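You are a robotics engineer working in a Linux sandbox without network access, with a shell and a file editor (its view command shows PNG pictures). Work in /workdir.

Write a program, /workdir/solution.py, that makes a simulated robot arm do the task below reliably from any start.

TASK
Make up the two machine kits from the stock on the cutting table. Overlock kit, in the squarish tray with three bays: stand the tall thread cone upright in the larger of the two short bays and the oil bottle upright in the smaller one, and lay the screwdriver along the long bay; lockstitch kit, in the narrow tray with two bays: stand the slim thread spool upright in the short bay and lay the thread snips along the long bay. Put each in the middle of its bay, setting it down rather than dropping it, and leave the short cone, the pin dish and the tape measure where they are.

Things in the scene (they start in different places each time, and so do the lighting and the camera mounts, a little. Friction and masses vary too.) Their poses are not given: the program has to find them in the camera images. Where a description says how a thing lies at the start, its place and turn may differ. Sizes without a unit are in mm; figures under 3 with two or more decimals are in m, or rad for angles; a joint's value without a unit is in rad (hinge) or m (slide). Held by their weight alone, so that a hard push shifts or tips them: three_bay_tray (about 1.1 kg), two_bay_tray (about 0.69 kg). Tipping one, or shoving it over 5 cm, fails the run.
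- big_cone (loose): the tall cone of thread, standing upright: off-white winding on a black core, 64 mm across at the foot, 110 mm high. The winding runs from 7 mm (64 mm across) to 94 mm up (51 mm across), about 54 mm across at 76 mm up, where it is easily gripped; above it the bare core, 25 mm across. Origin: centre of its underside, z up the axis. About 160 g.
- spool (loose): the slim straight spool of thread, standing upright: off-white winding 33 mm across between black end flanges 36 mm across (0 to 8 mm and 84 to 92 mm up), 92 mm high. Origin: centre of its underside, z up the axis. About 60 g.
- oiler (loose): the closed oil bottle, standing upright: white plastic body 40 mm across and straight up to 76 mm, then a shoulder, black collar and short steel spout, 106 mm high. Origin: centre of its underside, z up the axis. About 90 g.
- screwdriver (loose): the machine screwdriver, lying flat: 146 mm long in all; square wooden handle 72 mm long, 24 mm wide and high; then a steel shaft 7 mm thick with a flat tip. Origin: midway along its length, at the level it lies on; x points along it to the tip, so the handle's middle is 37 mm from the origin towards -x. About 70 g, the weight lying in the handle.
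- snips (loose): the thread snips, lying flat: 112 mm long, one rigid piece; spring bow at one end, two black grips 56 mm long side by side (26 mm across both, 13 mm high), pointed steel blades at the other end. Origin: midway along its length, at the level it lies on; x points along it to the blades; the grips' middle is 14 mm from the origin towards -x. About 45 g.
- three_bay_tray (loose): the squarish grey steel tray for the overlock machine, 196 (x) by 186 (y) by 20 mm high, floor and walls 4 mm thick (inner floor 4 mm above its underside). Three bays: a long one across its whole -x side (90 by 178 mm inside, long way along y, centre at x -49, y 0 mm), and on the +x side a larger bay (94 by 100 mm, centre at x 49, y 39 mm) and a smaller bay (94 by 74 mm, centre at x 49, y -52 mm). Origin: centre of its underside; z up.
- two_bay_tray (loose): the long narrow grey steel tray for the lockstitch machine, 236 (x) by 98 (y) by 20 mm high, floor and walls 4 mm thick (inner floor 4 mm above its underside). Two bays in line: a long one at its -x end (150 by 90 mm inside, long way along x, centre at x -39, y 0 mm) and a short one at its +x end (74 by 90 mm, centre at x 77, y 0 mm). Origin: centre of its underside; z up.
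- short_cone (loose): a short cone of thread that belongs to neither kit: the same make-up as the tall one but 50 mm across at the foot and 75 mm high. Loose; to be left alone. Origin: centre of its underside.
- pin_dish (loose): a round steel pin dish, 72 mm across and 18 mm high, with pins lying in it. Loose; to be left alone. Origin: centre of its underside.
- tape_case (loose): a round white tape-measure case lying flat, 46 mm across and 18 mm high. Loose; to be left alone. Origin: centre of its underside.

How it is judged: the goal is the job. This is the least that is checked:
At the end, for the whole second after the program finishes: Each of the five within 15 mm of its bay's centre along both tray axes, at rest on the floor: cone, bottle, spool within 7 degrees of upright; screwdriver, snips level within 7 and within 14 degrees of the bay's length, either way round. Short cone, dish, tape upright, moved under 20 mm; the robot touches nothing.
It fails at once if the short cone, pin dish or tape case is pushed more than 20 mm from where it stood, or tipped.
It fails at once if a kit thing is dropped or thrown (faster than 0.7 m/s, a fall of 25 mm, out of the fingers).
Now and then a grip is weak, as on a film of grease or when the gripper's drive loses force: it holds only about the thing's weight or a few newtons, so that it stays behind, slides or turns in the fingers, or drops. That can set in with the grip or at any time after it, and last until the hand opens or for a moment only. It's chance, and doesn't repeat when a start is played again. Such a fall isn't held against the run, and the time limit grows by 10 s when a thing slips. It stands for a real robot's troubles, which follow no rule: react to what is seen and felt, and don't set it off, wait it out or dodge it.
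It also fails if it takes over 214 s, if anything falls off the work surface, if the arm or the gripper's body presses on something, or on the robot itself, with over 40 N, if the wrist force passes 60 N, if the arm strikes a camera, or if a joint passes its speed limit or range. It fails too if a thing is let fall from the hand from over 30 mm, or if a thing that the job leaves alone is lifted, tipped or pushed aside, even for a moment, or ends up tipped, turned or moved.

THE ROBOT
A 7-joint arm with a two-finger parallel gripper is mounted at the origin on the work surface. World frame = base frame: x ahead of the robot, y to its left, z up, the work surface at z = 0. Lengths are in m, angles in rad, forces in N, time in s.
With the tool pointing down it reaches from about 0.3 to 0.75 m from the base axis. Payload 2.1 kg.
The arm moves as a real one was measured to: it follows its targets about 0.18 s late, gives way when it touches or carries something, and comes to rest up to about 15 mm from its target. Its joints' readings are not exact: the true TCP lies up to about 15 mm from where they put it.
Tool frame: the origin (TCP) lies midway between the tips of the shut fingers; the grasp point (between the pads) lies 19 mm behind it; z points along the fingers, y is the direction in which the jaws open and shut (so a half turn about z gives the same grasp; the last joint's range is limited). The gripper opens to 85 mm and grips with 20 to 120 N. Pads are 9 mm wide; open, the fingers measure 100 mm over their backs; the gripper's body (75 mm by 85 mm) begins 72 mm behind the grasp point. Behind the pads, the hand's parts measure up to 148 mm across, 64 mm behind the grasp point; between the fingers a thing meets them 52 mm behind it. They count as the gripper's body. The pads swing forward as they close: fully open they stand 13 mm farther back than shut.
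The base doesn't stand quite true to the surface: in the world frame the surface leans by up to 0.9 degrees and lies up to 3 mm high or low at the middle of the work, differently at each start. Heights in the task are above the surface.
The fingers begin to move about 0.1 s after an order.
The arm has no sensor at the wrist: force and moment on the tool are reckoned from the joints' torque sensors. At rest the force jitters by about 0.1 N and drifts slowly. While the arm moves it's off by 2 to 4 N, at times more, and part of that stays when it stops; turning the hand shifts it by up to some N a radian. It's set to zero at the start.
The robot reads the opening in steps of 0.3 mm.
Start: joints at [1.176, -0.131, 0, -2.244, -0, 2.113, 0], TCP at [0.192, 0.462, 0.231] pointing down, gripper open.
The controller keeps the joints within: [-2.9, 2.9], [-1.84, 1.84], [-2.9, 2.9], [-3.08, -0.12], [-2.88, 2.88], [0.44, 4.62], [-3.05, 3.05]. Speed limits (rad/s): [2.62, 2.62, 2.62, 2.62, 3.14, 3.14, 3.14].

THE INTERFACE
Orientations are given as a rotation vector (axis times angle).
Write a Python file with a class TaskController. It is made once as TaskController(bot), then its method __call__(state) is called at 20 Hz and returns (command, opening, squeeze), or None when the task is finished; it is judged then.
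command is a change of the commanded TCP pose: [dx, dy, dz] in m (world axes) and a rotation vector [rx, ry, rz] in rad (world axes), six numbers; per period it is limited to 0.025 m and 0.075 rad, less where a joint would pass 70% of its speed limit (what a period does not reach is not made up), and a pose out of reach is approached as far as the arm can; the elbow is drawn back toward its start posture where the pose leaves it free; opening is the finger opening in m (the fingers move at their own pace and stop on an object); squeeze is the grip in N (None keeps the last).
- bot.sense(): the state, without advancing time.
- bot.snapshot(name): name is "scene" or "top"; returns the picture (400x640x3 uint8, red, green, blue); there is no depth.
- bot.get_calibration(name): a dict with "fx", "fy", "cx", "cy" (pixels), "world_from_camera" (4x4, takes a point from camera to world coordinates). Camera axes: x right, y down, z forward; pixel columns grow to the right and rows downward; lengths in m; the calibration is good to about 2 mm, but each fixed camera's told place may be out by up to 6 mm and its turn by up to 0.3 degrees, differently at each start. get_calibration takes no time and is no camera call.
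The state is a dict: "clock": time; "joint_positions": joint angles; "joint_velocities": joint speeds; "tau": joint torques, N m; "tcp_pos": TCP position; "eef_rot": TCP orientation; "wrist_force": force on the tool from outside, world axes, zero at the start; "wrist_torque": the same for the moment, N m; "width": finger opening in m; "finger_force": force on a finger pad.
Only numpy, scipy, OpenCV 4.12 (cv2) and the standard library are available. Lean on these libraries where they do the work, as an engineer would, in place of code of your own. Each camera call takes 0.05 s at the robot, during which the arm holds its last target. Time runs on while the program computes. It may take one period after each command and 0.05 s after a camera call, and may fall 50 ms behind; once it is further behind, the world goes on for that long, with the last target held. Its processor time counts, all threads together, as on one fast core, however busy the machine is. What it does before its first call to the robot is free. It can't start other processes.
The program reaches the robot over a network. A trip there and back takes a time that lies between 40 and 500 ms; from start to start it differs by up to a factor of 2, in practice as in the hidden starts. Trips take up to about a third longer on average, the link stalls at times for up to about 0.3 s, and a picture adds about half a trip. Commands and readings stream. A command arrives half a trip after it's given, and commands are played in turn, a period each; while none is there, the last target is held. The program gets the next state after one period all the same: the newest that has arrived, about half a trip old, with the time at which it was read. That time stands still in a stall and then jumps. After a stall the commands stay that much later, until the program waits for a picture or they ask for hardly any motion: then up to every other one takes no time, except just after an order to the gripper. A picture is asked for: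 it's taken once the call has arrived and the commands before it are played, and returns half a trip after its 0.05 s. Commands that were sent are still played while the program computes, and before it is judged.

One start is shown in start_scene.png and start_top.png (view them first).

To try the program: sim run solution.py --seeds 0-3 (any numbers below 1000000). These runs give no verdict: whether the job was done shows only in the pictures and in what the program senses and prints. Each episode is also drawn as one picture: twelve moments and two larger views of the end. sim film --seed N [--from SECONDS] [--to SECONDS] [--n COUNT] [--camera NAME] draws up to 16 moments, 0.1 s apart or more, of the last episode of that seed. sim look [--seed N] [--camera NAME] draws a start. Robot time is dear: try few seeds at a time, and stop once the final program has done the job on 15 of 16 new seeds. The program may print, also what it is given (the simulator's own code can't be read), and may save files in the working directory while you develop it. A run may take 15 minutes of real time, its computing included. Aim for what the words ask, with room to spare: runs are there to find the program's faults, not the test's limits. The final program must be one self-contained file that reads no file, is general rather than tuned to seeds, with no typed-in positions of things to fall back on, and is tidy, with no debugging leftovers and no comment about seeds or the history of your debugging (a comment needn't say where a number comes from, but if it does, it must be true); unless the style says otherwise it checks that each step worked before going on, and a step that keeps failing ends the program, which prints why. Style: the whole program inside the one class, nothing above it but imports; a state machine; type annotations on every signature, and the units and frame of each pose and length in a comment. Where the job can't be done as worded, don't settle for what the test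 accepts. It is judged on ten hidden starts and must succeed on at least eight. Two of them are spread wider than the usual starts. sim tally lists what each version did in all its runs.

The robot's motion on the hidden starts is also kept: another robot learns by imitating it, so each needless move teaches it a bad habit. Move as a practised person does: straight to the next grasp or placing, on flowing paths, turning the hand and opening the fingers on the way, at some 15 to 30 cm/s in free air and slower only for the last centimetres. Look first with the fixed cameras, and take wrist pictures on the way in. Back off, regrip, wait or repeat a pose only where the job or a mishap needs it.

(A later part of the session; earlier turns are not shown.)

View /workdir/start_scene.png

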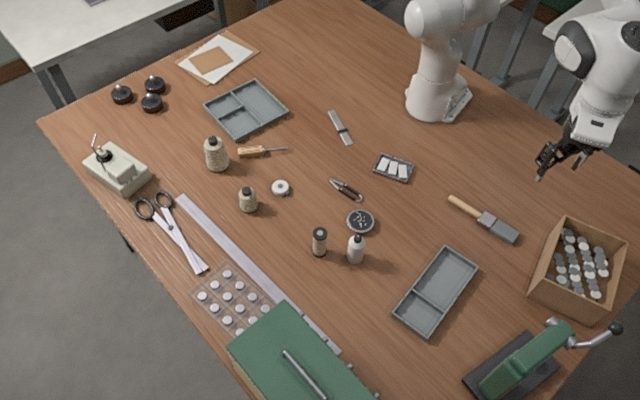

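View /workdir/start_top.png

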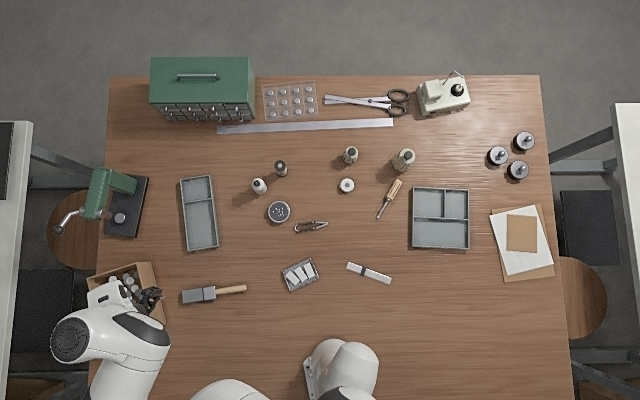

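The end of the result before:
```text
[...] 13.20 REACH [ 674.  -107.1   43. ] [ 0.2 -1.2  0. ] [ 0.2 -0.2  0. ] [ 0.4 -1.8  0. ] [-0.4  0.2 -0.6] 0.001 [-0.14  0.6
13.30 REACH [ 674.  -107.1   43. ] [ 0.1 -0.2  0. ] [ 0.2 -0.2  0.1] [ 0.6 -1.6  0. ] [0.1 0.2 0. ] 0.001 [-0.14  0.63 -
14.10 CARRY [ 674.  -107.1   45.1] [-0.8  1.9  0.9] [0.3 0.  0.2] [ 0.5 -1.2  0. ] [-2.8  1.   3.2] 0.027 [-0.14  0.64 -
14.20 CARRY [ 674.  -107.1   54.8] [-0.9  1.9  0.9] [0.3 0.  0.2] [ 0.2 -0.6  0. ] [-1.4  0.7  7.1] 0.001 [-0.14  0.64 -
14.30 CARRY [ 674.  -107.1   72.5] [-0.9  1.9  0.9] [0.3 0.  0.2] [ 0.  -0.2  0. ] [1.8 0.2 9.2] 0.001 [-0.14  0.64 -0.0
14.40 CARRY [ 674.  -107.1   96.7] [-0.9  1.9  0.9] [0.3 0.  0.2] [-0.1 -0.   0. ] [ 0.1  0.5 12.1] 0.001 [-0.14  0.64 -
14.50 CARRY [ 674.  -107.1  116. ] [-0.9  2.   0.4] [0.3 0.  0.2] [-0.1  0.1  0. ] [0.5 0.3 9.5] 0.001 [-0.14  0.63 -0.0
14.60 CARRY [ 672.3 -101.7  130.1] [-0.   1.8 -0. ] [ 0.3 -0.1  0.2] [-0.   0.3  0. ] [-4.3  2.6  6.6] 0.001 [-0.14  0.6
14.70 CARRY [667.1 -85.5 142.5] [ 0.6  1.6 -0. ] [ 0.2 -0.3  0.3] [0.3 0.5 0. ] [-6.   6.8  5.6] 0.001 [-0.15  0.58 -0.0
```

```bash
cd /workdir; time sim run dev/logged.py --seeds 0-1
```

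```text
seed 0: ran (45.31 s, 1.52 s of it while the program computed)
  peaks (forces smoothed over 0.04 s; joint_speed as a share of its limit): {'wrist_N': 14.77, 'joint_speed': 0.4}
  printed:
          look True [-0.4  0.6] [-0.6  1.9] [0.7 0.1] step [-3.4  2.8 -4. ]
    6.5 GRIP oiler err [ 0.9  0.2 -5.4] w 69.9 ff 0 push 0.4 cpu 0.00
          look True [-0.1 -0. ] [-0.4 -0.1] [ 0.1 -0.2] step [-0.2 -0.2 -0.1]
    7.2 CARRY oiler err [0.2 0.8 2.6] w 38.4 ff 46 push 1.6 cpu 0.05
    10.3 RELEASE oiler err [-1.4  0.3 -2. ] w 38.4 ff 46 push 4.3 cpu 0.00
          look True [-0.5 -0.5] [-0.5 -0.2] step [ 0.5 -0.4  0.1]
    13.1 GRIP screwdriver err [ 0.4 -0.3 -6.8] w 48.1 ff 0 push 0.4 cpu 0.00
          look True [0.2 0.2] [ 0.2 -0.1] [ 0.2 -0.3] step [-0.4 -0.1 -0.5]
    13.7 CARRY screwdriver err [-0.2 -1.7  3.2] w 22.1 ff 46 push -0.2 cpu 0.06
    17.2 RELEASE screwdriver err [-0.4 -0.6 -2. ] w 22.1 ff 46 push 2.5 cpu 0.00
          look True [-0.1 -0.4] [0.6 0.1] step [-0.2  0.6  0.3]
    19.8 GRIP snips err [-0.   1.3 -7.4] w 50.2 ff 0 push 1.7 cpu 0.00
          look True [-0.2  0.1] [ 0.4 -0.2] [-0.3 -0.5] step [-0.2 -0.  -0.2]
    20.4 CARRY snips err [-1.8 -1.3  0.8] w 23.5 ff 46 push 2.8 cpu 0.05
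    24.7 RELEASE snips err [-2.1 -0.1 -2. ] w 23.5 ff 47 push 3.9 cpu 0.00
          look True [-0.3  0.6] [ 1. -0.] step [-0.9 -0.5 -0.9]
    27.2 GRIP big_cone err [ 0.2 -1.8 -6.7] w 85.1 ff 0 push -0.2 cpu 0.00
          look True [-0.  0.] [-0.3 -0.1] [ 0.2 -0. ] step [-0.2  0.  -0.1]
    28.0 CARRY big_cone err [-0.  1.  2.] w 52.2 ff 52 push 4.1 cpu 0.04
    32.5 RELEASE big_cone err [-1.7  0.2 -2. ] w 52.2 ff 51 push 2.4 cpu 0.00
          look False [-0.1 -0.3] step [0.1 0.1 0.1]
    35.9 GRIP spool err [ 1.2 -0.9 -6. ] w 63.0 ff 0 push 1.9 cpu 0.00
          look True [0.2 0.2] [0.4 0.3] [-0.4 -0.3] step [ 0.1 -0.1 -0.1]
    36.5 CARRY spool err [ 0.2 -0.8  3. ] w 30.8 ff 47 push 2.1 cpu 0.05
    39.9 RELEASE spool err [-1.7 -0.6 -2. ] w 30.8 ff 47 push 3.4 cpu 0.00
          look True [ 0.3 -0.1] step [-0.1 -0.2 -0.1]
    40.3 INSPECT spool err [-1.8  0.3  0.5] w 41.9 ff 0 push 2.4 cpu 0.03
          look True [-0.7 -0.3] [0.3 0.7] step [-0.6  0.1 -0.4]
          refind big_cone True [2.6 2.3] up 1.0
          refind oiler True [0.2 0. ] up 1.0
          refind screwdriver True [-1.6  2.4] yaw -91.2
          refind spool True [2.2 0.2] up 1.0
          refind snips True [1.4 2.3] yaw 179.3
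    43.7 DONE spool err [5.4 7.3 1. ] w 63.0 ff 0 push 1.3 cpu 0.28
    id 610055 joints [ 1.3  3.   4.2 -3.2  6.9 -2.6 -0.1]
seed 1: ran (40.7 s, 1.44 s of it while the program computed)
  peaks (forces smoothed over 0.04 s; joint_speed as a share of its limit): {'wrist_N': 13.32, 'joint_speed': 0.46}
  printed:
          look True [-0.7  0.8] [0.5 0.3] [ 0.7 -0.7] step [-5.  -0.9 -2.7]
    5.6 GRIP snips err [ 1.2  1.  -5.7] w 50.2 ff 0 push 2.0 cpu 0.00
          look True [0.3 0.2] [0.1 0.1] [-0.4 -0.1] step [ 0.2 -0.1 -0.2]
    6.3 CARRY snips err [ 0.3 -0.5  1.4] w 23.5 ff 46 push 3.0 cpu 0.05
    9.3 RELEASE snips err [ 0.9 -1.9 -2. ] w 23.5 ff 47 push 4.9 cpu 0.00
          look True [-0.4 -0.5] [ 0.4 -0.5] step [-0.2  0.5 -0. ]
    11.9 GRIP spool err [ 1.9 -0.3 -6.7] w 63.0 ff 0 push -0.6 cpu 0.00
          look True [0.1 0.2] [0.1 0.4] [0.2 0. ] step [-0.3  0.2 -0.6]
    12.6 CARRY spool err [ 0.4 -1.4  3.4] w 31.8 ff 44 push 0.5 cpu 0.05
    15.3 RELEASE spool err [ 3.8  1.5 -2. ] w 31.8 ff 44 push 1.4 cpu 0.00
          look True [-0.8 -0.2] [0. 0.] step [ 0.1 -0.1  0. ]
    18.6 GRIP oiler err [ 1.4 -2.  -7. ] w 69.9 ff 0 push 0.1 cpu 0.00
          look True [-0.7  0.2] [0.  0.3] [0.1 0. ] step [-0.1  0.2 -0.5]
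    19.3 CARRY oiler err [0.1 0.8 2.9] w 38.1 ff 46 push -0.3 cpu 0.06
    22.6 RELEASE oiler err [-0.1 -2.3 -1.9] w 38.1 ff 46 push 6.6 cpu 0.00
          look True [0.8 0.3] step [-1.  -0.3 -0.2]
    25.4 GRIP big_cone err [-0.  -2.4 -7.5] w 85.1 ff 0 push 0.5 cpu 0.00
          look True [0.  0.3] [-0.2 -0.1] [-0.6  0.3] step [ 0.2 -0.1 -0. ]
    26.1 CARRY big_cone err [-0.3  0.8  2.4] w 52.2 ff 51 push 0.7 cpu 0.04
    28.6 RELEASE big_cone err [-1.1 -1.9 -2. ] w 52.2 ff 51 push 3.6 cpu 0.00
          look True [ 0.5 -0.5] step [-0.3 -0.1  0. ]
    31.9 GRIP screwdriver err [ 0.7 -1.9 -5.5] w 48.1 ff 0 push 0.1 cpu 0.00
          look True [0.  0.5] [0.  0.3] [-0.3 -0.2] step [ 0.1 -0.3  0. ]
    32.6 CARRY screwdriver err [-1.2  0.4  2.8] w 21.8 ff 46 push -0.1 cpu 0.05
    35.9 RELEASE screwdriver err [ 0.4  0.9 -2. ] w 21.8 ff 47 push 2.2 cpu 0.00
          look True [ 0.2 -0.1] step [-0.1 -0.  -0. ]
    36.3 INSPECT screwdriver err [-0.8  1.1  0.6] w 35.3 ff 0 push 1.4 cpu 0.03
          look True [0.6 0.8] [-0.1  0.5] step [0.1 0.4 0.2]
          refind big_cone True [ 1.4 -1. ] up 1.0
          refind oiler True [1.7 1.5] up 1.0
          refind screwdriver True [ 0.5 -0.5] yaw 90.5
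          refind spool True [-4.8  1.6] up 1.0
          refind snips True [-4.5  3.1] yaw 0.3
    39.0 DONE screwdriver err [1.8 2.1 1.5] w 48.1 ff 0 push 0.8 cpu 0.28
    id 328042 joints [ 3.3  3.4  2.8 -3.8  4.5 -1.1  0. ]
seed 0 drawn, picture: /workdir/pics/film_31_0.png
seed 1 drawn, picture: /workdir/pics/film_31_1.png
2 run

real	0m57.496s
user	0m0.024s
sys	0m0.010s
```

View /workdir/pics/film_31_0.png

```bash
cd /workdir; cat > dev/trace.py <<'E'
import pickle,sys,numpy as np
np.set_printoptions(precision=1,suppress=True,linewidth=200)
d=pickle.load(open('data/r_%s.pkl'%sys.argv[1],'rb')); a,b=map(float,sys.argv[2:4]); k=int(sys.argv[4]) if len(sys.argv)>4 else 1
for l in d['log'][::k]:
    s=l['state']
    if a<=s['clock']<=b: print('%.2f'%s['clock'],l['phase'][:4],'aim',l['aim'][:3,3]*1000,'tool',l['tool'][:3,3]*1000,'F',s['wrist_force'],'M',np.array2string(s['wrist_torque'],precision=2),'push %.1f w %.1f ff %.1f'%(l['push'],s['width']*1000,s['finger_force']))
E
python3 dev/trace.py 610055 19.3 25.5; python3 dev/trace.py 328042 14.4 16.2
```

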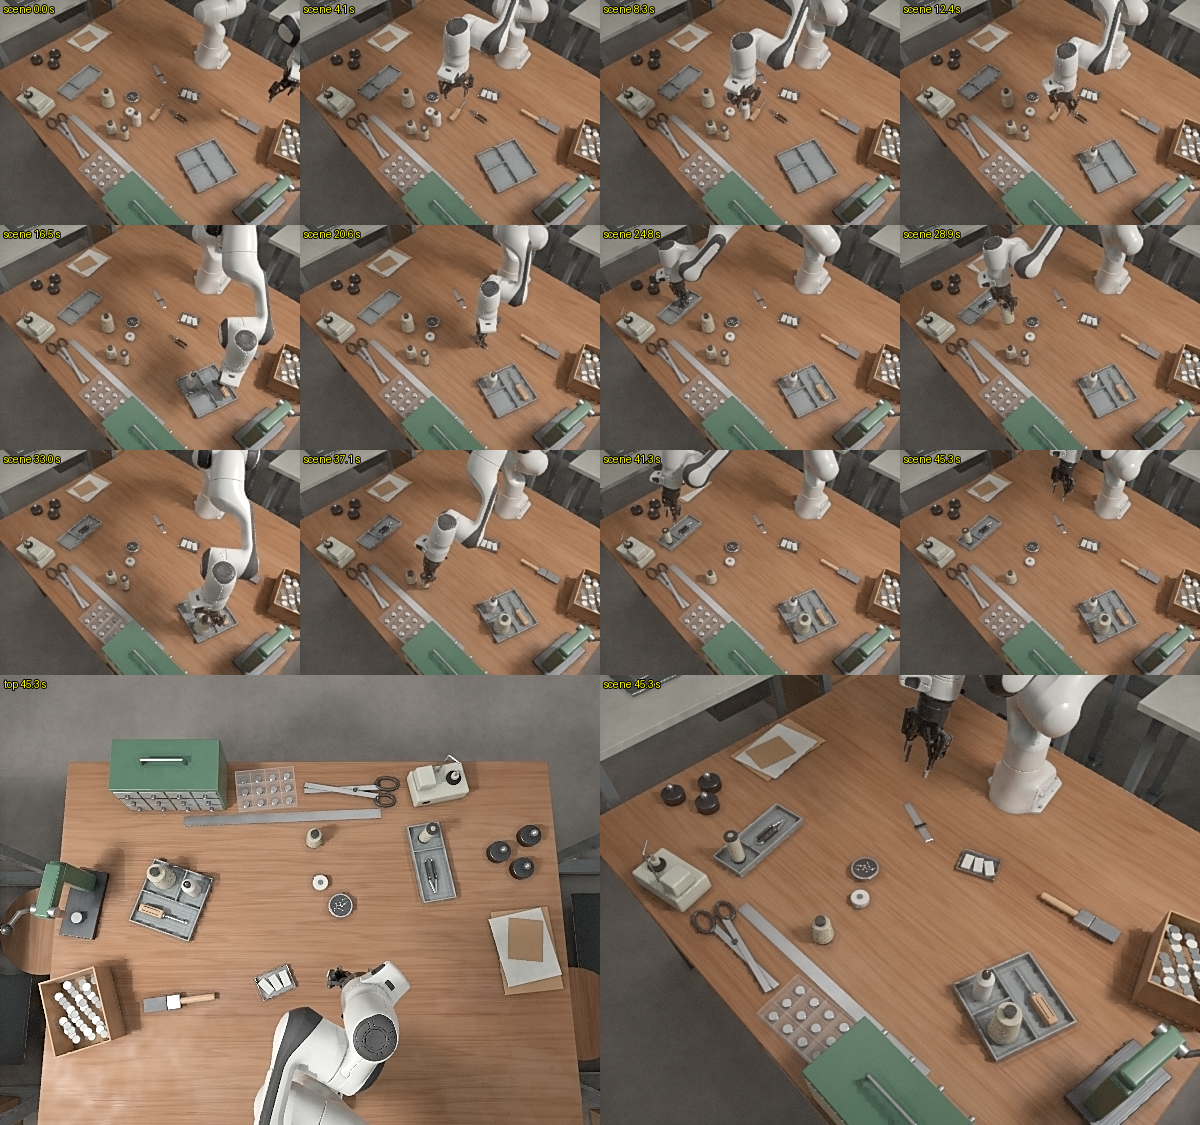

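```text
19.31 REAC aim [407.4 166.7  19.2] tool [417.2 195.8  62. ] F [-3.9  1.  -1.4] M [ 0.16  0.66 -0.01] push 0.5 w 50.2 ff 0.0
19.36 REAC aim [407.4 166.7  15.9] tool [415.  186.3  55.9] F [-5.1 -1.2 -1.7] M [-0.19  0.8   0.08] push -0.6 w 50.2 ff 0.0
19.41 REAC aim [407.4 166.7  13.1] tool [413.1 178.4  49.7] F [-3.6 -0.2 -0.8] M [ 0.    0.57 -0.  ] push -0.5 w 50.2 ff 0.0
19.45 REAC aim [407.4 166.7  10.6] tool [411.8 173.4  44.6] F [-3.1 -0.1 -0.2] M [ 0.02  0.5  -0.01] push 0.1 w 50.2 ff 0.0
19.51 REAC aim [407.4 166.7   8.5] tool [410.2 168.5  37.6] F [-2.9  0.1 -0. ] M [ 0.07  0.5  -0.03] push 0.4 w 50.2 ff 0.0
19.56 REAC aim [407.4 166.7   6.7] tool [409.3 166.4  32. ] F [-1.8  1.   0.8] M [ 0.21  0.36 -0.07] push 0.8 w 50.2 ff 0.0
19.61 REAC aim [407.4 166.7   5.2] tool [408.7 165.7  26.8] F [-2.1  1.7  0.8] M [ 0.29  0.42 -0.07] push 1.2 w 50.2 ff 0.0
19.66 REAC aim [407.4 166.7   3.8] tool [408.4 165.6  22.1] F [-3.   2.2  1.3] M [ 0.34  0.6  -0.06] push 1.6 w 50.2 ff 0.0
19.71 REAC aim [407.4 166.7   3.8] tool [408.1 165.5  17.8] F [-2.8  1.1  1.6] M [ 0.18  0.57 -0.01] push 2.1 w 50.2 ff 0.0
19.76 REAC aim [407.4 166.7   3.8] tool [407.7 165.5  14. ] F [-2.9  1.   1.1] M [ 0.15  0.59 -0.01] push 2.0 w 50.2 ff 0.0
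19.80 GRIP aim [407.4 166.7   3.8] tool [407.4 165.5  11.3] F [-2.8  1.   1.2] M [ 0.12  0.58 -0.  ] push 1.7 w 50.2 ff 0.0
19.86 CARR aim [407.2 166.7   5.6] tool [409.  168.    4.8] F [-3.2  0.7  0.8] M [ 0.09  0.62 -0.  ] push 2.8 w 50.2 ff 0.0
20.49 CARR aim [407.2 166.7   9.6] tool [409.  167.9   4.8] F [-4.9 -0.2  3.7] M [-0.12  1.02  0.04] push 4.0 w 23.5 ff 46.7
20.54 CARR aim [407.2 166.7  15.5] tool [409.  168.    4.8] F [-4.8 -0.3  4. ] M [-0.13  1.02  0.05] push 4.2 w 23.5 ff 46.7
20.59 CARR aim [407.2 166.6  23. ] tool [409.  168.    4.8] F [-4.6 -0.3  3.6] M [-0.13  1.01  0.05] push 4.1 w 23.5 ff 46.6
20.63 CARR aim [407.8 165.2  29.8] tool [409.  168.    4.8] F [-4.7 -0.3  3.6] M [-0.14  1.01  0.05] push 4.1 w 23.5 ff 46.6
20.69 CARR aim [409.3 160.9  37. ] tool [409.  168.    4.8] F [-4.6 -0.2  3.9] M [-0.13  1.    0.05] push 4.3 w 23.5 ff 46.7
20.73 CARR aim [411.8 153.8  44.4] tool [409.  168.    4.8] F [-4.6 -0.   3.5] M [-0.12  0.99  0.05] push 4.1 w 23.5 ff 46.6
20.79 CARR aim [415.2 144.2  51.7] tool [408.8 167.9   5. ] F [-3.3  0.2 -1.2] M [0.01 0.56 0.03] push 1.3 w 23.5 ff 44.5
20.83 CARR aim [419.1 133.2  58.3] tool [408.1 167.7   5.5] F [-3.2 -0.1 -1.5] M [-0.05  0.53  0.03] push -1.4 w 23.5 ff 44.5
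20.88 CARR aim [423.1 121.8  64.1] tool [406.9 167.2   7.2] F [-3.7  0.3 -2.6] M [-0.    0.6   0.03] push -2.1 w 23.5 ff 44.5
20.94 CARR aim [427.2 110.1  69.3] tool [405.7 166.5  11.5] F [-3.9  0.9 -3.9] M [0.09 0.55 0.01] push -3.3 w 23.5 ff 44.5
20.99 CARR aim [431.4  98.3  74. ] tool [405.4 165.5  16.9] F [-4.1  0.9 -2.5] M [0.07 0.63 0.03] push -3.5 w 23.5 ff 44.5
21.03 CARR aim [435.6  86.3  78.4] tool [405.8 164.1  22.5] F [-4.   1.9 -3. ] M [ 0.21  0.55 -0.01] push -3.1 w 23.5 ff 44.5
21.09 CARR aim [439.9  74.3  82.4] tool [407.4 160.5  31.5] F [-4.   1.7 -2.2] M [0.14 0.6  0.03] push -3.4 w 23.5 ff 44.5
21.14 CARR aim [444.2  62.1  86.2] tool [409.6 155.4  39.7] F [-3.9  2.7 -1.6] M [ 0.28  0.58 -0.01] push -2.9 w 23.5 ff 44.5
21.19 CARR aim [448.5  50.   89.8] tool [412.7 148.1  47.8] F [-3.9  2.9 -0.5] M [ 0.37  0.66 -0.01] push -2.2 w 23.5 ff 44.5
21.24 CARR aim [452.8  37.7  93.2] tool [416.5 138.7  55.5] F [-3.9  2.2 -0.1] M [0.27 0.66 0.  ] push -1.5 w 23.5 ff 44.5
21.28 CARR aim [457.2  25.4  96.4] tool [420.2 129.6  61.5] F [-3.7  4.  -0.9] M [ 0.54  0.58 -0.09] push -2.0 w 23.5 ff 44.5
21.33 CARR aim [461.5  13.1  99.4] tool [424.8 117.6  67.9] F [-3.8  2.7 -0.2] M [ 0.39  0.67 -0.03] push -3.0 w 23.5 ff 44.5
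21.39 CARR aim [465.9   0.7 102.2] tool [430.3 102.8  74.5] F [-2.7  1.2 -0. ] M [0.16 0.46 0.  ] push -3.5 w 23.5 ff 44.5
21.43 CARR aim [470.3 -11.6 105. ] tool [434.1  92.   78.5] F [-2.   3.3 -1.9] M [ 0.5   0.26 -0.11] push -4.5 w 23.5 ff 44.5
21.49 CARR aim [474.7 -24.1 107.5] tool [439.3  76.9  83.4] F [-2.9  2.5 -2. ] M [ 0.36  0.41 -0.04] push -5.5 w 23.5 ff 44.5
21.54 CARR aim [479.1 -36.5 110. ] tool [443.7  64.1  87. ] F [-1.9  1.8 -1.9] M [ 0.25  0.24 -0.03] push -5.5 w 23.5 ff 44.5
21.59 CARR aim [483.5 -49.  112.3] tool [448.1  51.5  90.2] F [-0.7  1.3 -2.8] M [ 0.13  0.07 -0.03] push -5.9 w 23.5 ff 44.5
21.63 CARR aim [487.9 -61.4 114.5] tool [451.5  41.3  92.9] F [-1.5  1.2 -3.3] M [ 0.1   0.18 -0.01] push -6.6 w 23.5 ff 44.5
21.68 CARR aim [492.3 -73.9 116.6] tool [455.8  29.1  96.2] F [-1.3  1.6 -1.9] M [ 0.19  0.18 -0.02] push -3.7 w 23.5 ff 44.5
21.74 CARR aim [496.7 -86.4 118.6] tool [461.   14.7  99.7] F [-0.6  3.  -1.4] M [ 0.46  0.07 -0.11] push -0.3 w 23.5 ff 44.5
21.79 CARR aim [501.1 -99.  120.4] tool [465.5   2.2 102.5] F [-0.4  3.1 -0.6] M [ 0.47  0.08 -0.09] push 0.8 w 23.5 ff 44.5
21.84 CARR aim [ 505.6 -111.5  122.1] tool [470.2 -10.2 105.1] F [-0.9  2.3 -0.8] M [ 0.35  0.19 -0.05] push 1.2 w 23.5 ff 44.5
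21.89 CARR aim [ 510.  -124.1  123.8] tool [474.8 -22.6 107.5] F [-0.1  0.3 -1. ] M [ 0.02  0.   -0.01] push 1.0 w 23.5 ff 44.5
21.94 CARR aim [ 514.5 -136.6  125.3] tool [479.4 -35.  109.8] F [-0.3  1.9 -0.5] M [ 0.28  0.08 -0.05] push 1.2 w 23.5 ff 44.5
21.99 CARR aim [ 518.9 -149.2  126.6] tool [484.  -47.6 112. ] F [-0.8  1.7 -1.1] M [ 0.27  0.15 -0.03] push 1.2 w 23.5 ff 44.5
22.04 CARR aim [ 523.4 -161.8  127.9] tool [488.5 -60.2 114.1] F [-0.1  1.8 -0.9] M [ 0.28  0.02 -0.05] push 1.0 w 23.5 ff 44.5
22.08 CARR aim [ 527.8 -174.4  129. ] tool [492.2 -70.7 115.8] F [ 0.5  1.3 -0.9] M [ 0.2  -0.07 -0.06] push 0.4 w 23.5 ff 44.5
22.14 CARR aim [ 532.3 -187.   129.9] tool [497.5 -85.5 118.2] F [ 1.   0.8 -1.7] M [ 0.06 -0.16 -0.06] push -0.0 w 23.5 ff 44.5
22.19 CARR aim [ 536.8 -199.7  130.8] tool [501.9 -98.2 120.1] F [ 1.3  1.4 -1.9] M [ 0.14 -0.23 -0.09] push -0.5 w 23.5 ff 44.5
22.23 CARR aim [ 541.2 -212.3  131.4] tool [ 505.6 -108.8  121.7] F [ 0.   1.6 -1.2] M [ 0.22 -0.03 -0.05] push -0.3 w 23.5 ff 44.5
22.29 CARR aim [ 545.7 -224.9  131.9] tool [ 510.8 -123.6  123.7] F [ 1.4  1.4 -0.9] M [ 0.22 -0.21 -0.09] push 0.2 w 23.5 ff 44.5
22.34 CARR aim [ 550.2 -237.6  132.2] tool [ 515.3 -136.3  125.4] F [ 1.6  0.7 -1.4] M [ 0.06 -0.26 -0.08] push 0.2 w 23.5 ff 44.5
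22.38 CARR aim [ 554.6 -250.2  132.3] tool [ 519.  -146.9  126.7] F [ 2.1  1.9 -0.9] M [ 0.3  -0.34 -0.13] push 0.7 w 23.5 ff 44.5
22.44 CARR aim [ 559.1 -262.9  132.1] tool [ 524.1 -161.8  128.3] F [ 2.2  0.6 -1. ] M [ 0.07 -0.37 -0.11] push 1.0 w 23.5 ff 44.5
22.49 CARR aim [ 563.6 -275.5  131.6] tool [ 528.6 -174.5  129.6] F [ 1.8  0.3 -1.5] M [-0.   -0.31 -0.08] push 0.6 w 23.5 ff 44.5
22.54 CARR aim [ 568.  -288.2  130.9] tool [ 533.1 -187.2  130.8] F [ 2.5 -0.2 -1.4] M [-0.07 -0.4  -0.11] push 0.4 w 23.5 ff 44.5
22.58 CARR aim [ 572.5 -300.7  129.7] tool [ 536.8 -197.8  131.6] F [ 1.9 -0.8 -1.1] M [-0.17 -0.3  -0.08] push 0.6 w 23.5 ff 44.5
22.63 CARR aim [ 576.9 -313.3  127.9] tool [ 541.3 -210.6  132.5] F [ 2.4 -0.6 -1.8] M [-0.16 -0.42 -0.12] push 0.2 w 23.5 ff 44.5
22.69 CARR aim [ 581.3 -325.7  125.5] tool [ 546.5 -225.5  133.3] F [ 2.8 -0.6 -2. ] M [-0.18 -0.49 -0.13] push -0.7 w 23.5 ff 44.5
22.74 CARR aim [ 585.6 -337.7  122.1] tool [ 551.  -238.3  133.8] F [ 3.4 -0.7 -1.8] M [-0.19 -0.58 -0.16] push -0.9 w 23.5 ff 44.5
22.79 CARR aim [ 589.2 -347.9  117.9] tool [ 555.5 -251.   134.1] F [ 3.9  0.5 -0.9] M [ 0.07 -0.64 -0.19] push -0.5 w 23.5 ff 44.5
22.84 CARR aim [ 591.9 -355.5  112.8] tool [ 560.1 -263.8  134.1] F [ 2.7 -0.1  0.2] M [ 0.02 -0.42 -0.13] push 0.6 w 23.5 ff 44.5
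22.89 CARR aim [ 593.6 -360.3  107.2] tool [ 564.7 -276.5  133.9] F [ 3.6  0.1 -0.3] M [ 0.01 -0.57 -0.17] push 0.9 w 23.5 ff 44.5
22.94 CARR aim [ 594.4 -362.6  101.3] tool [ 569.3 -289.1  133.3] F [ 3.6 -1.6 -0.6] M [-0.29 -0.6  -0.19] push 0.5 w 23.5 ff 44.5
22.98 CARR aim [ 594.5 -362.9   94.3] tool [ 573.2 -299.6  132.6] F [ 3.  -2.7  0.1] M [-0.41 -0.5  -0.15] push 0.7 w 23.5 ff 44.5
23.03 CARR aim [ 594.5 -362.9   85.3] tool [ 577.8 -312.1  131.2] F [ 3.3 -3.8 -0.2] M [-0.61 -0.55 -0.16] push 1.0 w 23.5 ff 44.5
23.09 CARR aim [ 594.5 -362.9   74.6] tool [ 582.7 -326.4  128.7] F [ 4.5 -4.3  0.5] M [-0.65 -0.71 -0.22] push 1.1 w 23.5 ff 44.5
23.14 CARR aim [ 594.5 -362.9   64.5] tool [ 586.2 -337.6  125.3] F [ 5.2 -3.5 -0.8] M [-0.58 -0.82 -0.24] push 0.8 w 23.5 ff 44.5
23.18 CARR aim [ 594.5 -362.9   55.8] tool [ 588.5 -346.1  121.6] F [ 3.3 -2.7 -1.1] M [-0.41 -0.52 -0.15] push 0.1 w 23.5 ff 44.5
23.24 CARR aim [ 594.5 -362.9   48.3] tool [ 589.8 -355.6  114.9] F [ 3.7 -3.3  1.1] M [-0.36 -0.59 -0.17] push 1.3 w 23.5 ff 44.5
23.28 CARR aim [ 594.5 -362.9   41.8] tool [ 589.3 -360.4  109.2] F [ 3.6 -3.9 -0.2] M [-0.52 -0.56 -0.17] push 1.7 w 23.5 ff 44.5
23.33 CARR aim [ 594.5 -362.9   36.3] tool [ 588.5 -364.2  101.6] F [ 4.8 -4.   0.3] M [-0.56 -0.77 -0.24] push 1.3 w 23.5 ff 44.5
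23.38 CARR aim [ 594.5 -362.9   31.5] tool [ 588.  -366.2   93.4] F [ 3.1 -4.  -0.1] M [-0.58 -0.56 -0.19] push 1.4 w 23.5 ff 44.5
23.43 CARR aim [ 594.5 -362.9   27.3] tool [ 588.3 -367.    84.8] F [ 3.4 -3.7  0.7] M [-0.52 -0.61 -0.2 ] push 1.6 w 23.5 ff 44.5
23.49 CARR aim [ 594.5 -362.9   23.8] tool [ 589.2 -366.7   74.2] F [ 4.  -2.9  0.7] M [-0.41 -0.66 -0.2 ] push 2.0 w 23.5 ff 44.5
23.54 CARR aim [ 594.5 -362.9   20.7] tool [ 590.1 -365.8   64.9] F [ 4.6 -3.9  0.2] M [-0.59 -0.8  -0.25] push 1.7 w 23.5 ff 44.5
23.59 CARR aim [ 594.5 -362.9   18.1] tool [ 590.9 -364.7   55.8] F [ 5.4 -5.2 -0.7] M [-0.84 -0.89 -0.28] push 1.0 w 23.5 ff 44.5
23.64 CARR aim [ 594.5 -362.9   15.8] tool [ 591.6 -363.6   47.2] F [ 3.7 -5.4 -0.6] M [-0.87 -0.63 -0.2 ] push 0.6 w 23.5 ff 44.5
23.68 CARR aim [ 594.5 -362.9   13.8] tool [ 591.9 -362.6   40.6] F [ 2.8 -4.5  0.1] M [-0.68 -0.48 -0.15] push 0.8 w 23.5 ff 44.5
23.74 CARR aim [ 594.5 -362.9   12.2] tool [ 592.3 -361.4   32.6] F [ 4.1 -4.6 -1.2] M [-0.75 -0.68 -0.22] push 0.2 w 23.5 ff 44.5
23.79 CARR aim [ 594.5 -362.9   10.7] tool [ 592.6 -360.5   26.9] F [ 4.1 -4.3 -0.8] M [-0.7  -0.7  -0.22] push -0.6 w 23.5 ff 44.5
23.84 CARR aim [ 594.5 -362.9    9.5] tool [ 592.9 -359.8   22.3] F [ 4.4 -4.2 -1.4] M [-0.71 -0.73 -0.25] push -0.7 w 23.5 ff 44.5
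23.89 CARR aim [ 594.5 -362.9    8.3] tool [ 593.1 -359.3   18.6] F [ 4.2 -4.3 -1.6] M [-0.74 -0.7  -0.24] push -1.0 w 23.5 ff 44.5
23.93 CARR aim [ 594.5 -362.9    7.3] tool [ 593.3 -359.    16.2] F [ 4.4 -3.4 -1.5] M [-0.58 -0.72 -0.24] push -1.3 w 23.5 ff 44.5
23.99 CARR aim [ 594.5 -362.9    6.3] tool [ 593.5 -359.    13.7] F [ 3.9 -3.7 -1.9] M [-0.66 -0.65 -0.23] push -1.4 w 23.5 ff 44.5
24.03 CARR aim [ 594.5 -362.9    5.3] tool [ 593.6 -359.1   12.3] F [ 4.6 -3.8 -1.7] M [-0.66 -0.77 -0.27] push -1.6 w 23.5 ff 44.5
24.09 CARR aim [ 594.5 -362.9    4.3] tool [ 593.8 -359.4   10.8] F [ 4.8 -4.2 -2.1] M [-0.77 -0.79 -0.28] push -1.7 w 23.5 ff 44.5
24.13 CARR aim [ 594.5 -362.9    3.3] tool [ 593.9 -359.6    9.8] F [ 4.8 -3.9 -1.8] M [-0.7  -0.79 -0.28] push -1.9 w 23.5 ff 44.5
24.18 CARR aim [ 594.5 -362.9    2.3] tool [ 593.9 -359.9    8.8] F [ 4.9 -4.  -1.2] M [-0.7  -0.82 -0.3 ] push -1.6 w 23.5 ff 44.5
24.24 CARR aim [ 594.5 -362.9    1.3] tool [ 593.9 -360.2    7.8] F [ 5.4 -4.1 -1.2] M [-0.71 -0.88 -0.31] push -1.4 w 23.5 ff 44.5
24.29 CARR aim [ 594.5 -362.9    0.3] tool [ 594.  -360.5    7. ] F [ 5.1 -4.3 -1.1] M [-0.73 -0.83 -0.3 ] push -1.2 w 23.5 ff 44.5
24.33 CARR aim [ 594.5 -362.9   -0.7] tool [ 594.1 -360.8    6.3] F [ 5.2 -4.5 -0.8] M [-0.75 -0.85 -0.31] push -1.0 w 23.5 ff 44.5
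24.39 CARR aim [ 594.5 -362.9   -1.7] tool [ 594.4 -361.2    5.7] F [ 2.8 -2.6  3.1] M [-0.24 -0.15 -0.31] push 1.0 w 23.5 ff 46.8
24.43 CARR aim [ 594.5 -362.9   -2.7] tool [ 594.8 -361.5    5.9] F [ 5.1 -4.7  0.1] M [-0.78 -0.8  -0.29] push 1.6 w 23.5 ff 44.5
24.48 CARR aim [ 594.5 -362.9   -3.7] tool [ 595.2 -361.8    5.8] F [ 3.6 -3.7  1.7] M [-0.57 -0.42 -0.28] push 0.9 w 23.5 ff 45.6
24.54 CARR aim [ 594.5 -362.9   -4.7] tool [ 595.6 -362.1    5.8] F [ 3.9 -3.6  0.6] M [-0.63 -0.59 -0.25] push 1.5 w 23.5 ff 44.7
24.59 CARR aim [ 594.5 -362.9   -5.7] tool [ 595.9 -362.4    5.7] F [ 1.8 -1.7  5.7] M [-0.1   0.08 -0.26] push 3.7 w 23.5 ff 48.1
24.63 CARR aim [ 594.5 -362.9    3.7] tool [ 596.2 -362.6    5.7] F [ 2.9 -2.7  2.3] M [-0.4  -0.28 -0.26] push 4.8 w 23.5 ff 45.8
24.69 RELE aim [ 594.5 -362.9    3.7] tool [ 596.6 -362.8    5.6] F [ 2.  -2.2  3.4] M [-0.26 -0.05 -0.23] push 3.9 w 23.5 ff 46.6
24.74 REAC aim [ 593.6 -363.4    4.7] tool [ 596.2 -363.7    4.4] F [ 1.5 -2.3  4.3] M [-0.26  0.01 -0.21] push 2.7 w 23.5 ff 47.3
25.08 REAC aim [ 593.6 -363.4    8.6] tool [ 596.1 -363.7    4.3] F [ 3.8 -3.5 -0.6] M [-0.62 -0.63 -0.21] push 0.8 w 41.9 ff 0.0
25.13 REAC aim [ 593.6 -363.4   14.5] tool [ 596.1 -363.7    4.3] F [ 3.9 -3.5 -0.6] M [-0.61 -0.62 -0.24] push 0.9 w 49.1 ff 0.0
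25.18 REAC aim [ 593.6 -363.4   22.2] tool [ 596.  -363.8    4.2] F [ 3.9 -3.5 -0.7] M [-0.61 -0.64 -0.23] push 0.9 w 49.8 ff 0.0
25.23 REAC aim [ 593.6 -362.3   29.8] tool [ 596.  -363.8    4.2] F [ 3.9 -3.6 -0.7] M [-0.61 -0.61 -0.23] push 0.8 w 49.8 ff 0.0
25.28 REAC aim [ 593.7 -358.4   38.5] tool [ 596.  -363.8    4.2] F [ 3.8 -3.7 -0.5] M [-0.62 -0.63 -0.23] push 0.9 w 50.2 ff 0.0
25.32 REAC aim [ 593.9 -351.7   47.8] tool [ 595.9 -363.8    4.2] F [ 3.8 -3.3 -0.6] M [-0.59 -0.61 -0.23] push 0.9 w 50.2 ff 0.0
25.38 REAC aim [ 594.1 -342.8   57.3] tool [ 595.8 -363.9    4.4] F [ 4.3 -3.6 -1.3] M [-0.63 -0.7  -0.25] push 0.3 w 50.2 ff 0.0
25.43 REAC aim [ 594.4 -332.8   66.1] tool [ 595.4 -363.7    5.4] F [ 4.4 -3.5 -1.6] M [-0.62 -0.72 -0.26] push -0.3 w 50.2 ff 0.0
25.48 REAC aim [ 594.7 -322.3   74.2] tool [ 594.8 -363.5    7.4] F [ 4.2 -3.9 -2.4] M [-0.71 -0.68 -0.24] push -0.9 w 50.2 ff 0.0
14.44 CARR aim [659.5 391.1  53.5] tool [654.1 385.7  86.9] F [-0.2  8.7 -0.6] M [ 0.21 -0.15 -0.57] push 0.1 w 31.8 ff 43.5
14.49 CARR aim [659.5 391.1  51.5] tool [654.2 388.3  79.8] F [-0.1  8.8 -0. ] M [ 0.2  -0.05 -0.6 ] push -0.1 w 31.8 ff 43.5
14.54 CARR aim [659.5 391.1  49.8] tool [653.8 389.3  72.9] F [ 0.5  9.3 -0.3] M [ 0.18 -0.04 -0.67] push 0.1 w 31.8 ff 43.5
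14.59 CARR aim [659.5 391.1  48.4] tool [653.6 389.5  66.8] F [ 0.7  9.5 -0.8] M [ 0.2  -0.05 -0.73] push -0.1 w 31.8 ff 43.5
14.64 CARR aim [659.5 391.1  47.1] tool [653.7 389.5  61.8] F [ 0.4  8.9 -0.1] M [ 0.16 -0.01 -0.71] push 0.3 w 31.8 ff 43.5
14.69 CARR aim [659.5 391.1  46. ] tool [653.7 389.5  57.8] F [ 0.7  8.6 -0.3] M [ 0.17 -0.03 -0.71] push 0.6 w 31.8 ff 43.5
14.74 CARR aim [659.5 391.1  45. ] tool [653.8 389.5  54.6] F [0.9 8.2 0.2] M [ 0.16 -0.01 -0.68] push 0.8 w 31.8 ff 43.5
14.79 CARR aim [659.5 391.1  44. ] tool [653.9 389.6  52.2] F [0.7 8.  0. ] M [ 0.15 -0.03 -0.66] push 0.6 w 31.8 ff 43.5
14.84 CARR aim [659.5 391.1  43. ] tool [653.9 389.6  50.3] F [0.8 8.7 0.2] M [ 0.17 -0.02 -0.71] push 0.4 w 31.8 ff 43.5
14.89 CARR aim [659.5 391.1  42. ] tool [654.  389.6  48.7] F [ 0.3  8.8 -0. ] M [ 0.15 -0.02 -0.71] push 0.3 w 31.8 ff 43.5
14.94 CARR aim [659.5 391.1  41. ] tool [654.2 389.7  47.4] F [-0.3  9.   0.4] M [ 0.18  0.02 -0.7 ] push 0.2 w 31.8 ff 43.5
14.99 CARR aim [659.5 391.1  40. ] tool [654.4 389.7  46.2] F [0.2 8.4 0.4] M [ 0.16  0.01 -0.65] push 0.2 w 31.8 ff 43.5
15.04 CARR aim [659.5 391.1  39. ] tool [654.6 389.6  45.1] F [-0.1  8.2  0.2] M [ 0.14 -0.01 -0.64] push -0.1 w 31.8 ff 43.5
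15.09 CARR aim [659.5 391.1  38. ] tool [654.9 389.5  44.1] F [0.  7.7 0.5] M [ 0.15  0.01 -0.61] push -0.0 w 31.8 ff 43.5
15.14 CARR aim [659.5 391.1  37. ] tool [655.1 389.5  43.1] F [-0.2  7.4  0.9] M [ 0.13  0.04 -0.58] push 0.3 w 31.8 ff 43.5
15.19 CARR aim [659.5 391.1  36. ] tool [655.3 389.4  42.3] F [-2.6  7.2 10.3] M [-0.08  0.85 -0.62] push 5.2 w 31.8 ff 44.4
15.24 CARR aim [659.5 391.1  40.4] tool [655.6 389.5  42.4] F [-0.6  7.6  1.4] M [ 0.05  0.11 -0.6 ] push 5.5 w 31.8 ff 43.4
15.29 RELE aim [659.5 391.1  40.4] tool [655.7 389.6  42.3] F [-0.6  7.6  2. ] M [ 0.09  0.1  -0.6 ] push 1.4 w 31.8 ff 43.6
15.34 REAC aim [659.6 390.9  42.4] tool [655.9 389.5  41.9] F [-0.6  7.5  2.3] M [ 0.03  0.15 -0.59] push 1.2 w 31.8 ff 43.6
15.78 REAC aim [659.6 390.9  46.3] tool [655.8 389.3  41.1] F [-0.5  7.8  0.3] M [ 0.12 -0.03 -0.6 ] push 0.5 w 59.2 ff 0.0
15.82 REAC aim [659.6 390.9  52.1] tool [655.8 389.3  40.9] F [-0.6  8.   0.2] M [ 0.12 -0.04 -0.59] push 0.3 w 63.0 ff 0.0
15.88 REAC aim [659.6 390.9  59.9] tool [655.8 389.3  40.7] F [-0.7  7.7  0.2] M [ 0.12 -0.04 -0.59] push 0.3 w 63.0 ff 0.0
15.93 REAC aim [659.6 390.9  69.5] tool [655.8 389.3  40.7] F [-0.9  7.9  0.1] M [ 0.12 -0.03 -0.6 ] push 0.2 w 63.0 ff 0.0
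15.97 REAC aim [659.6 390.9  81.1] tool [655.9 389.3  40.7] F [-0.8  7.8  0.2] M [ 0.12 -0.03 -0.57] push 0.2 w 63.0 ff 0.0
16.02 REAC aim [659.6 390.9  92.8] tool [656.  389.4  40.8] F [-1.1  7.7  0.2] M [ 0.13 -0.01 -0.57] push 0.2 w 63.0 ff 0.0
16.07 REAC aim [659.6 390.9 102.5] tool [656.4 389.6  41.3] F [-1.1  7.3 -0.2] M [ 0.1  -0.02 -0.54] push 0.0 w 63.0 ff 0.0
16.12 REAC aim [659.5 389.9 110.7] tool [657.  389.9  42.5] F [-0.9  7.  -1. ] M [ 0.09 -0.08 -0.54] push -0.7 w 63.0 ff 0.0
16.18 REAC aim [659.  386.3 118.7] tool [657.5 390.2  44.7] F [-1.3  7.  -1.7] M [ 0.06 -0.09 -0.53] push -1.6 w 63.0 ff 0.0
```

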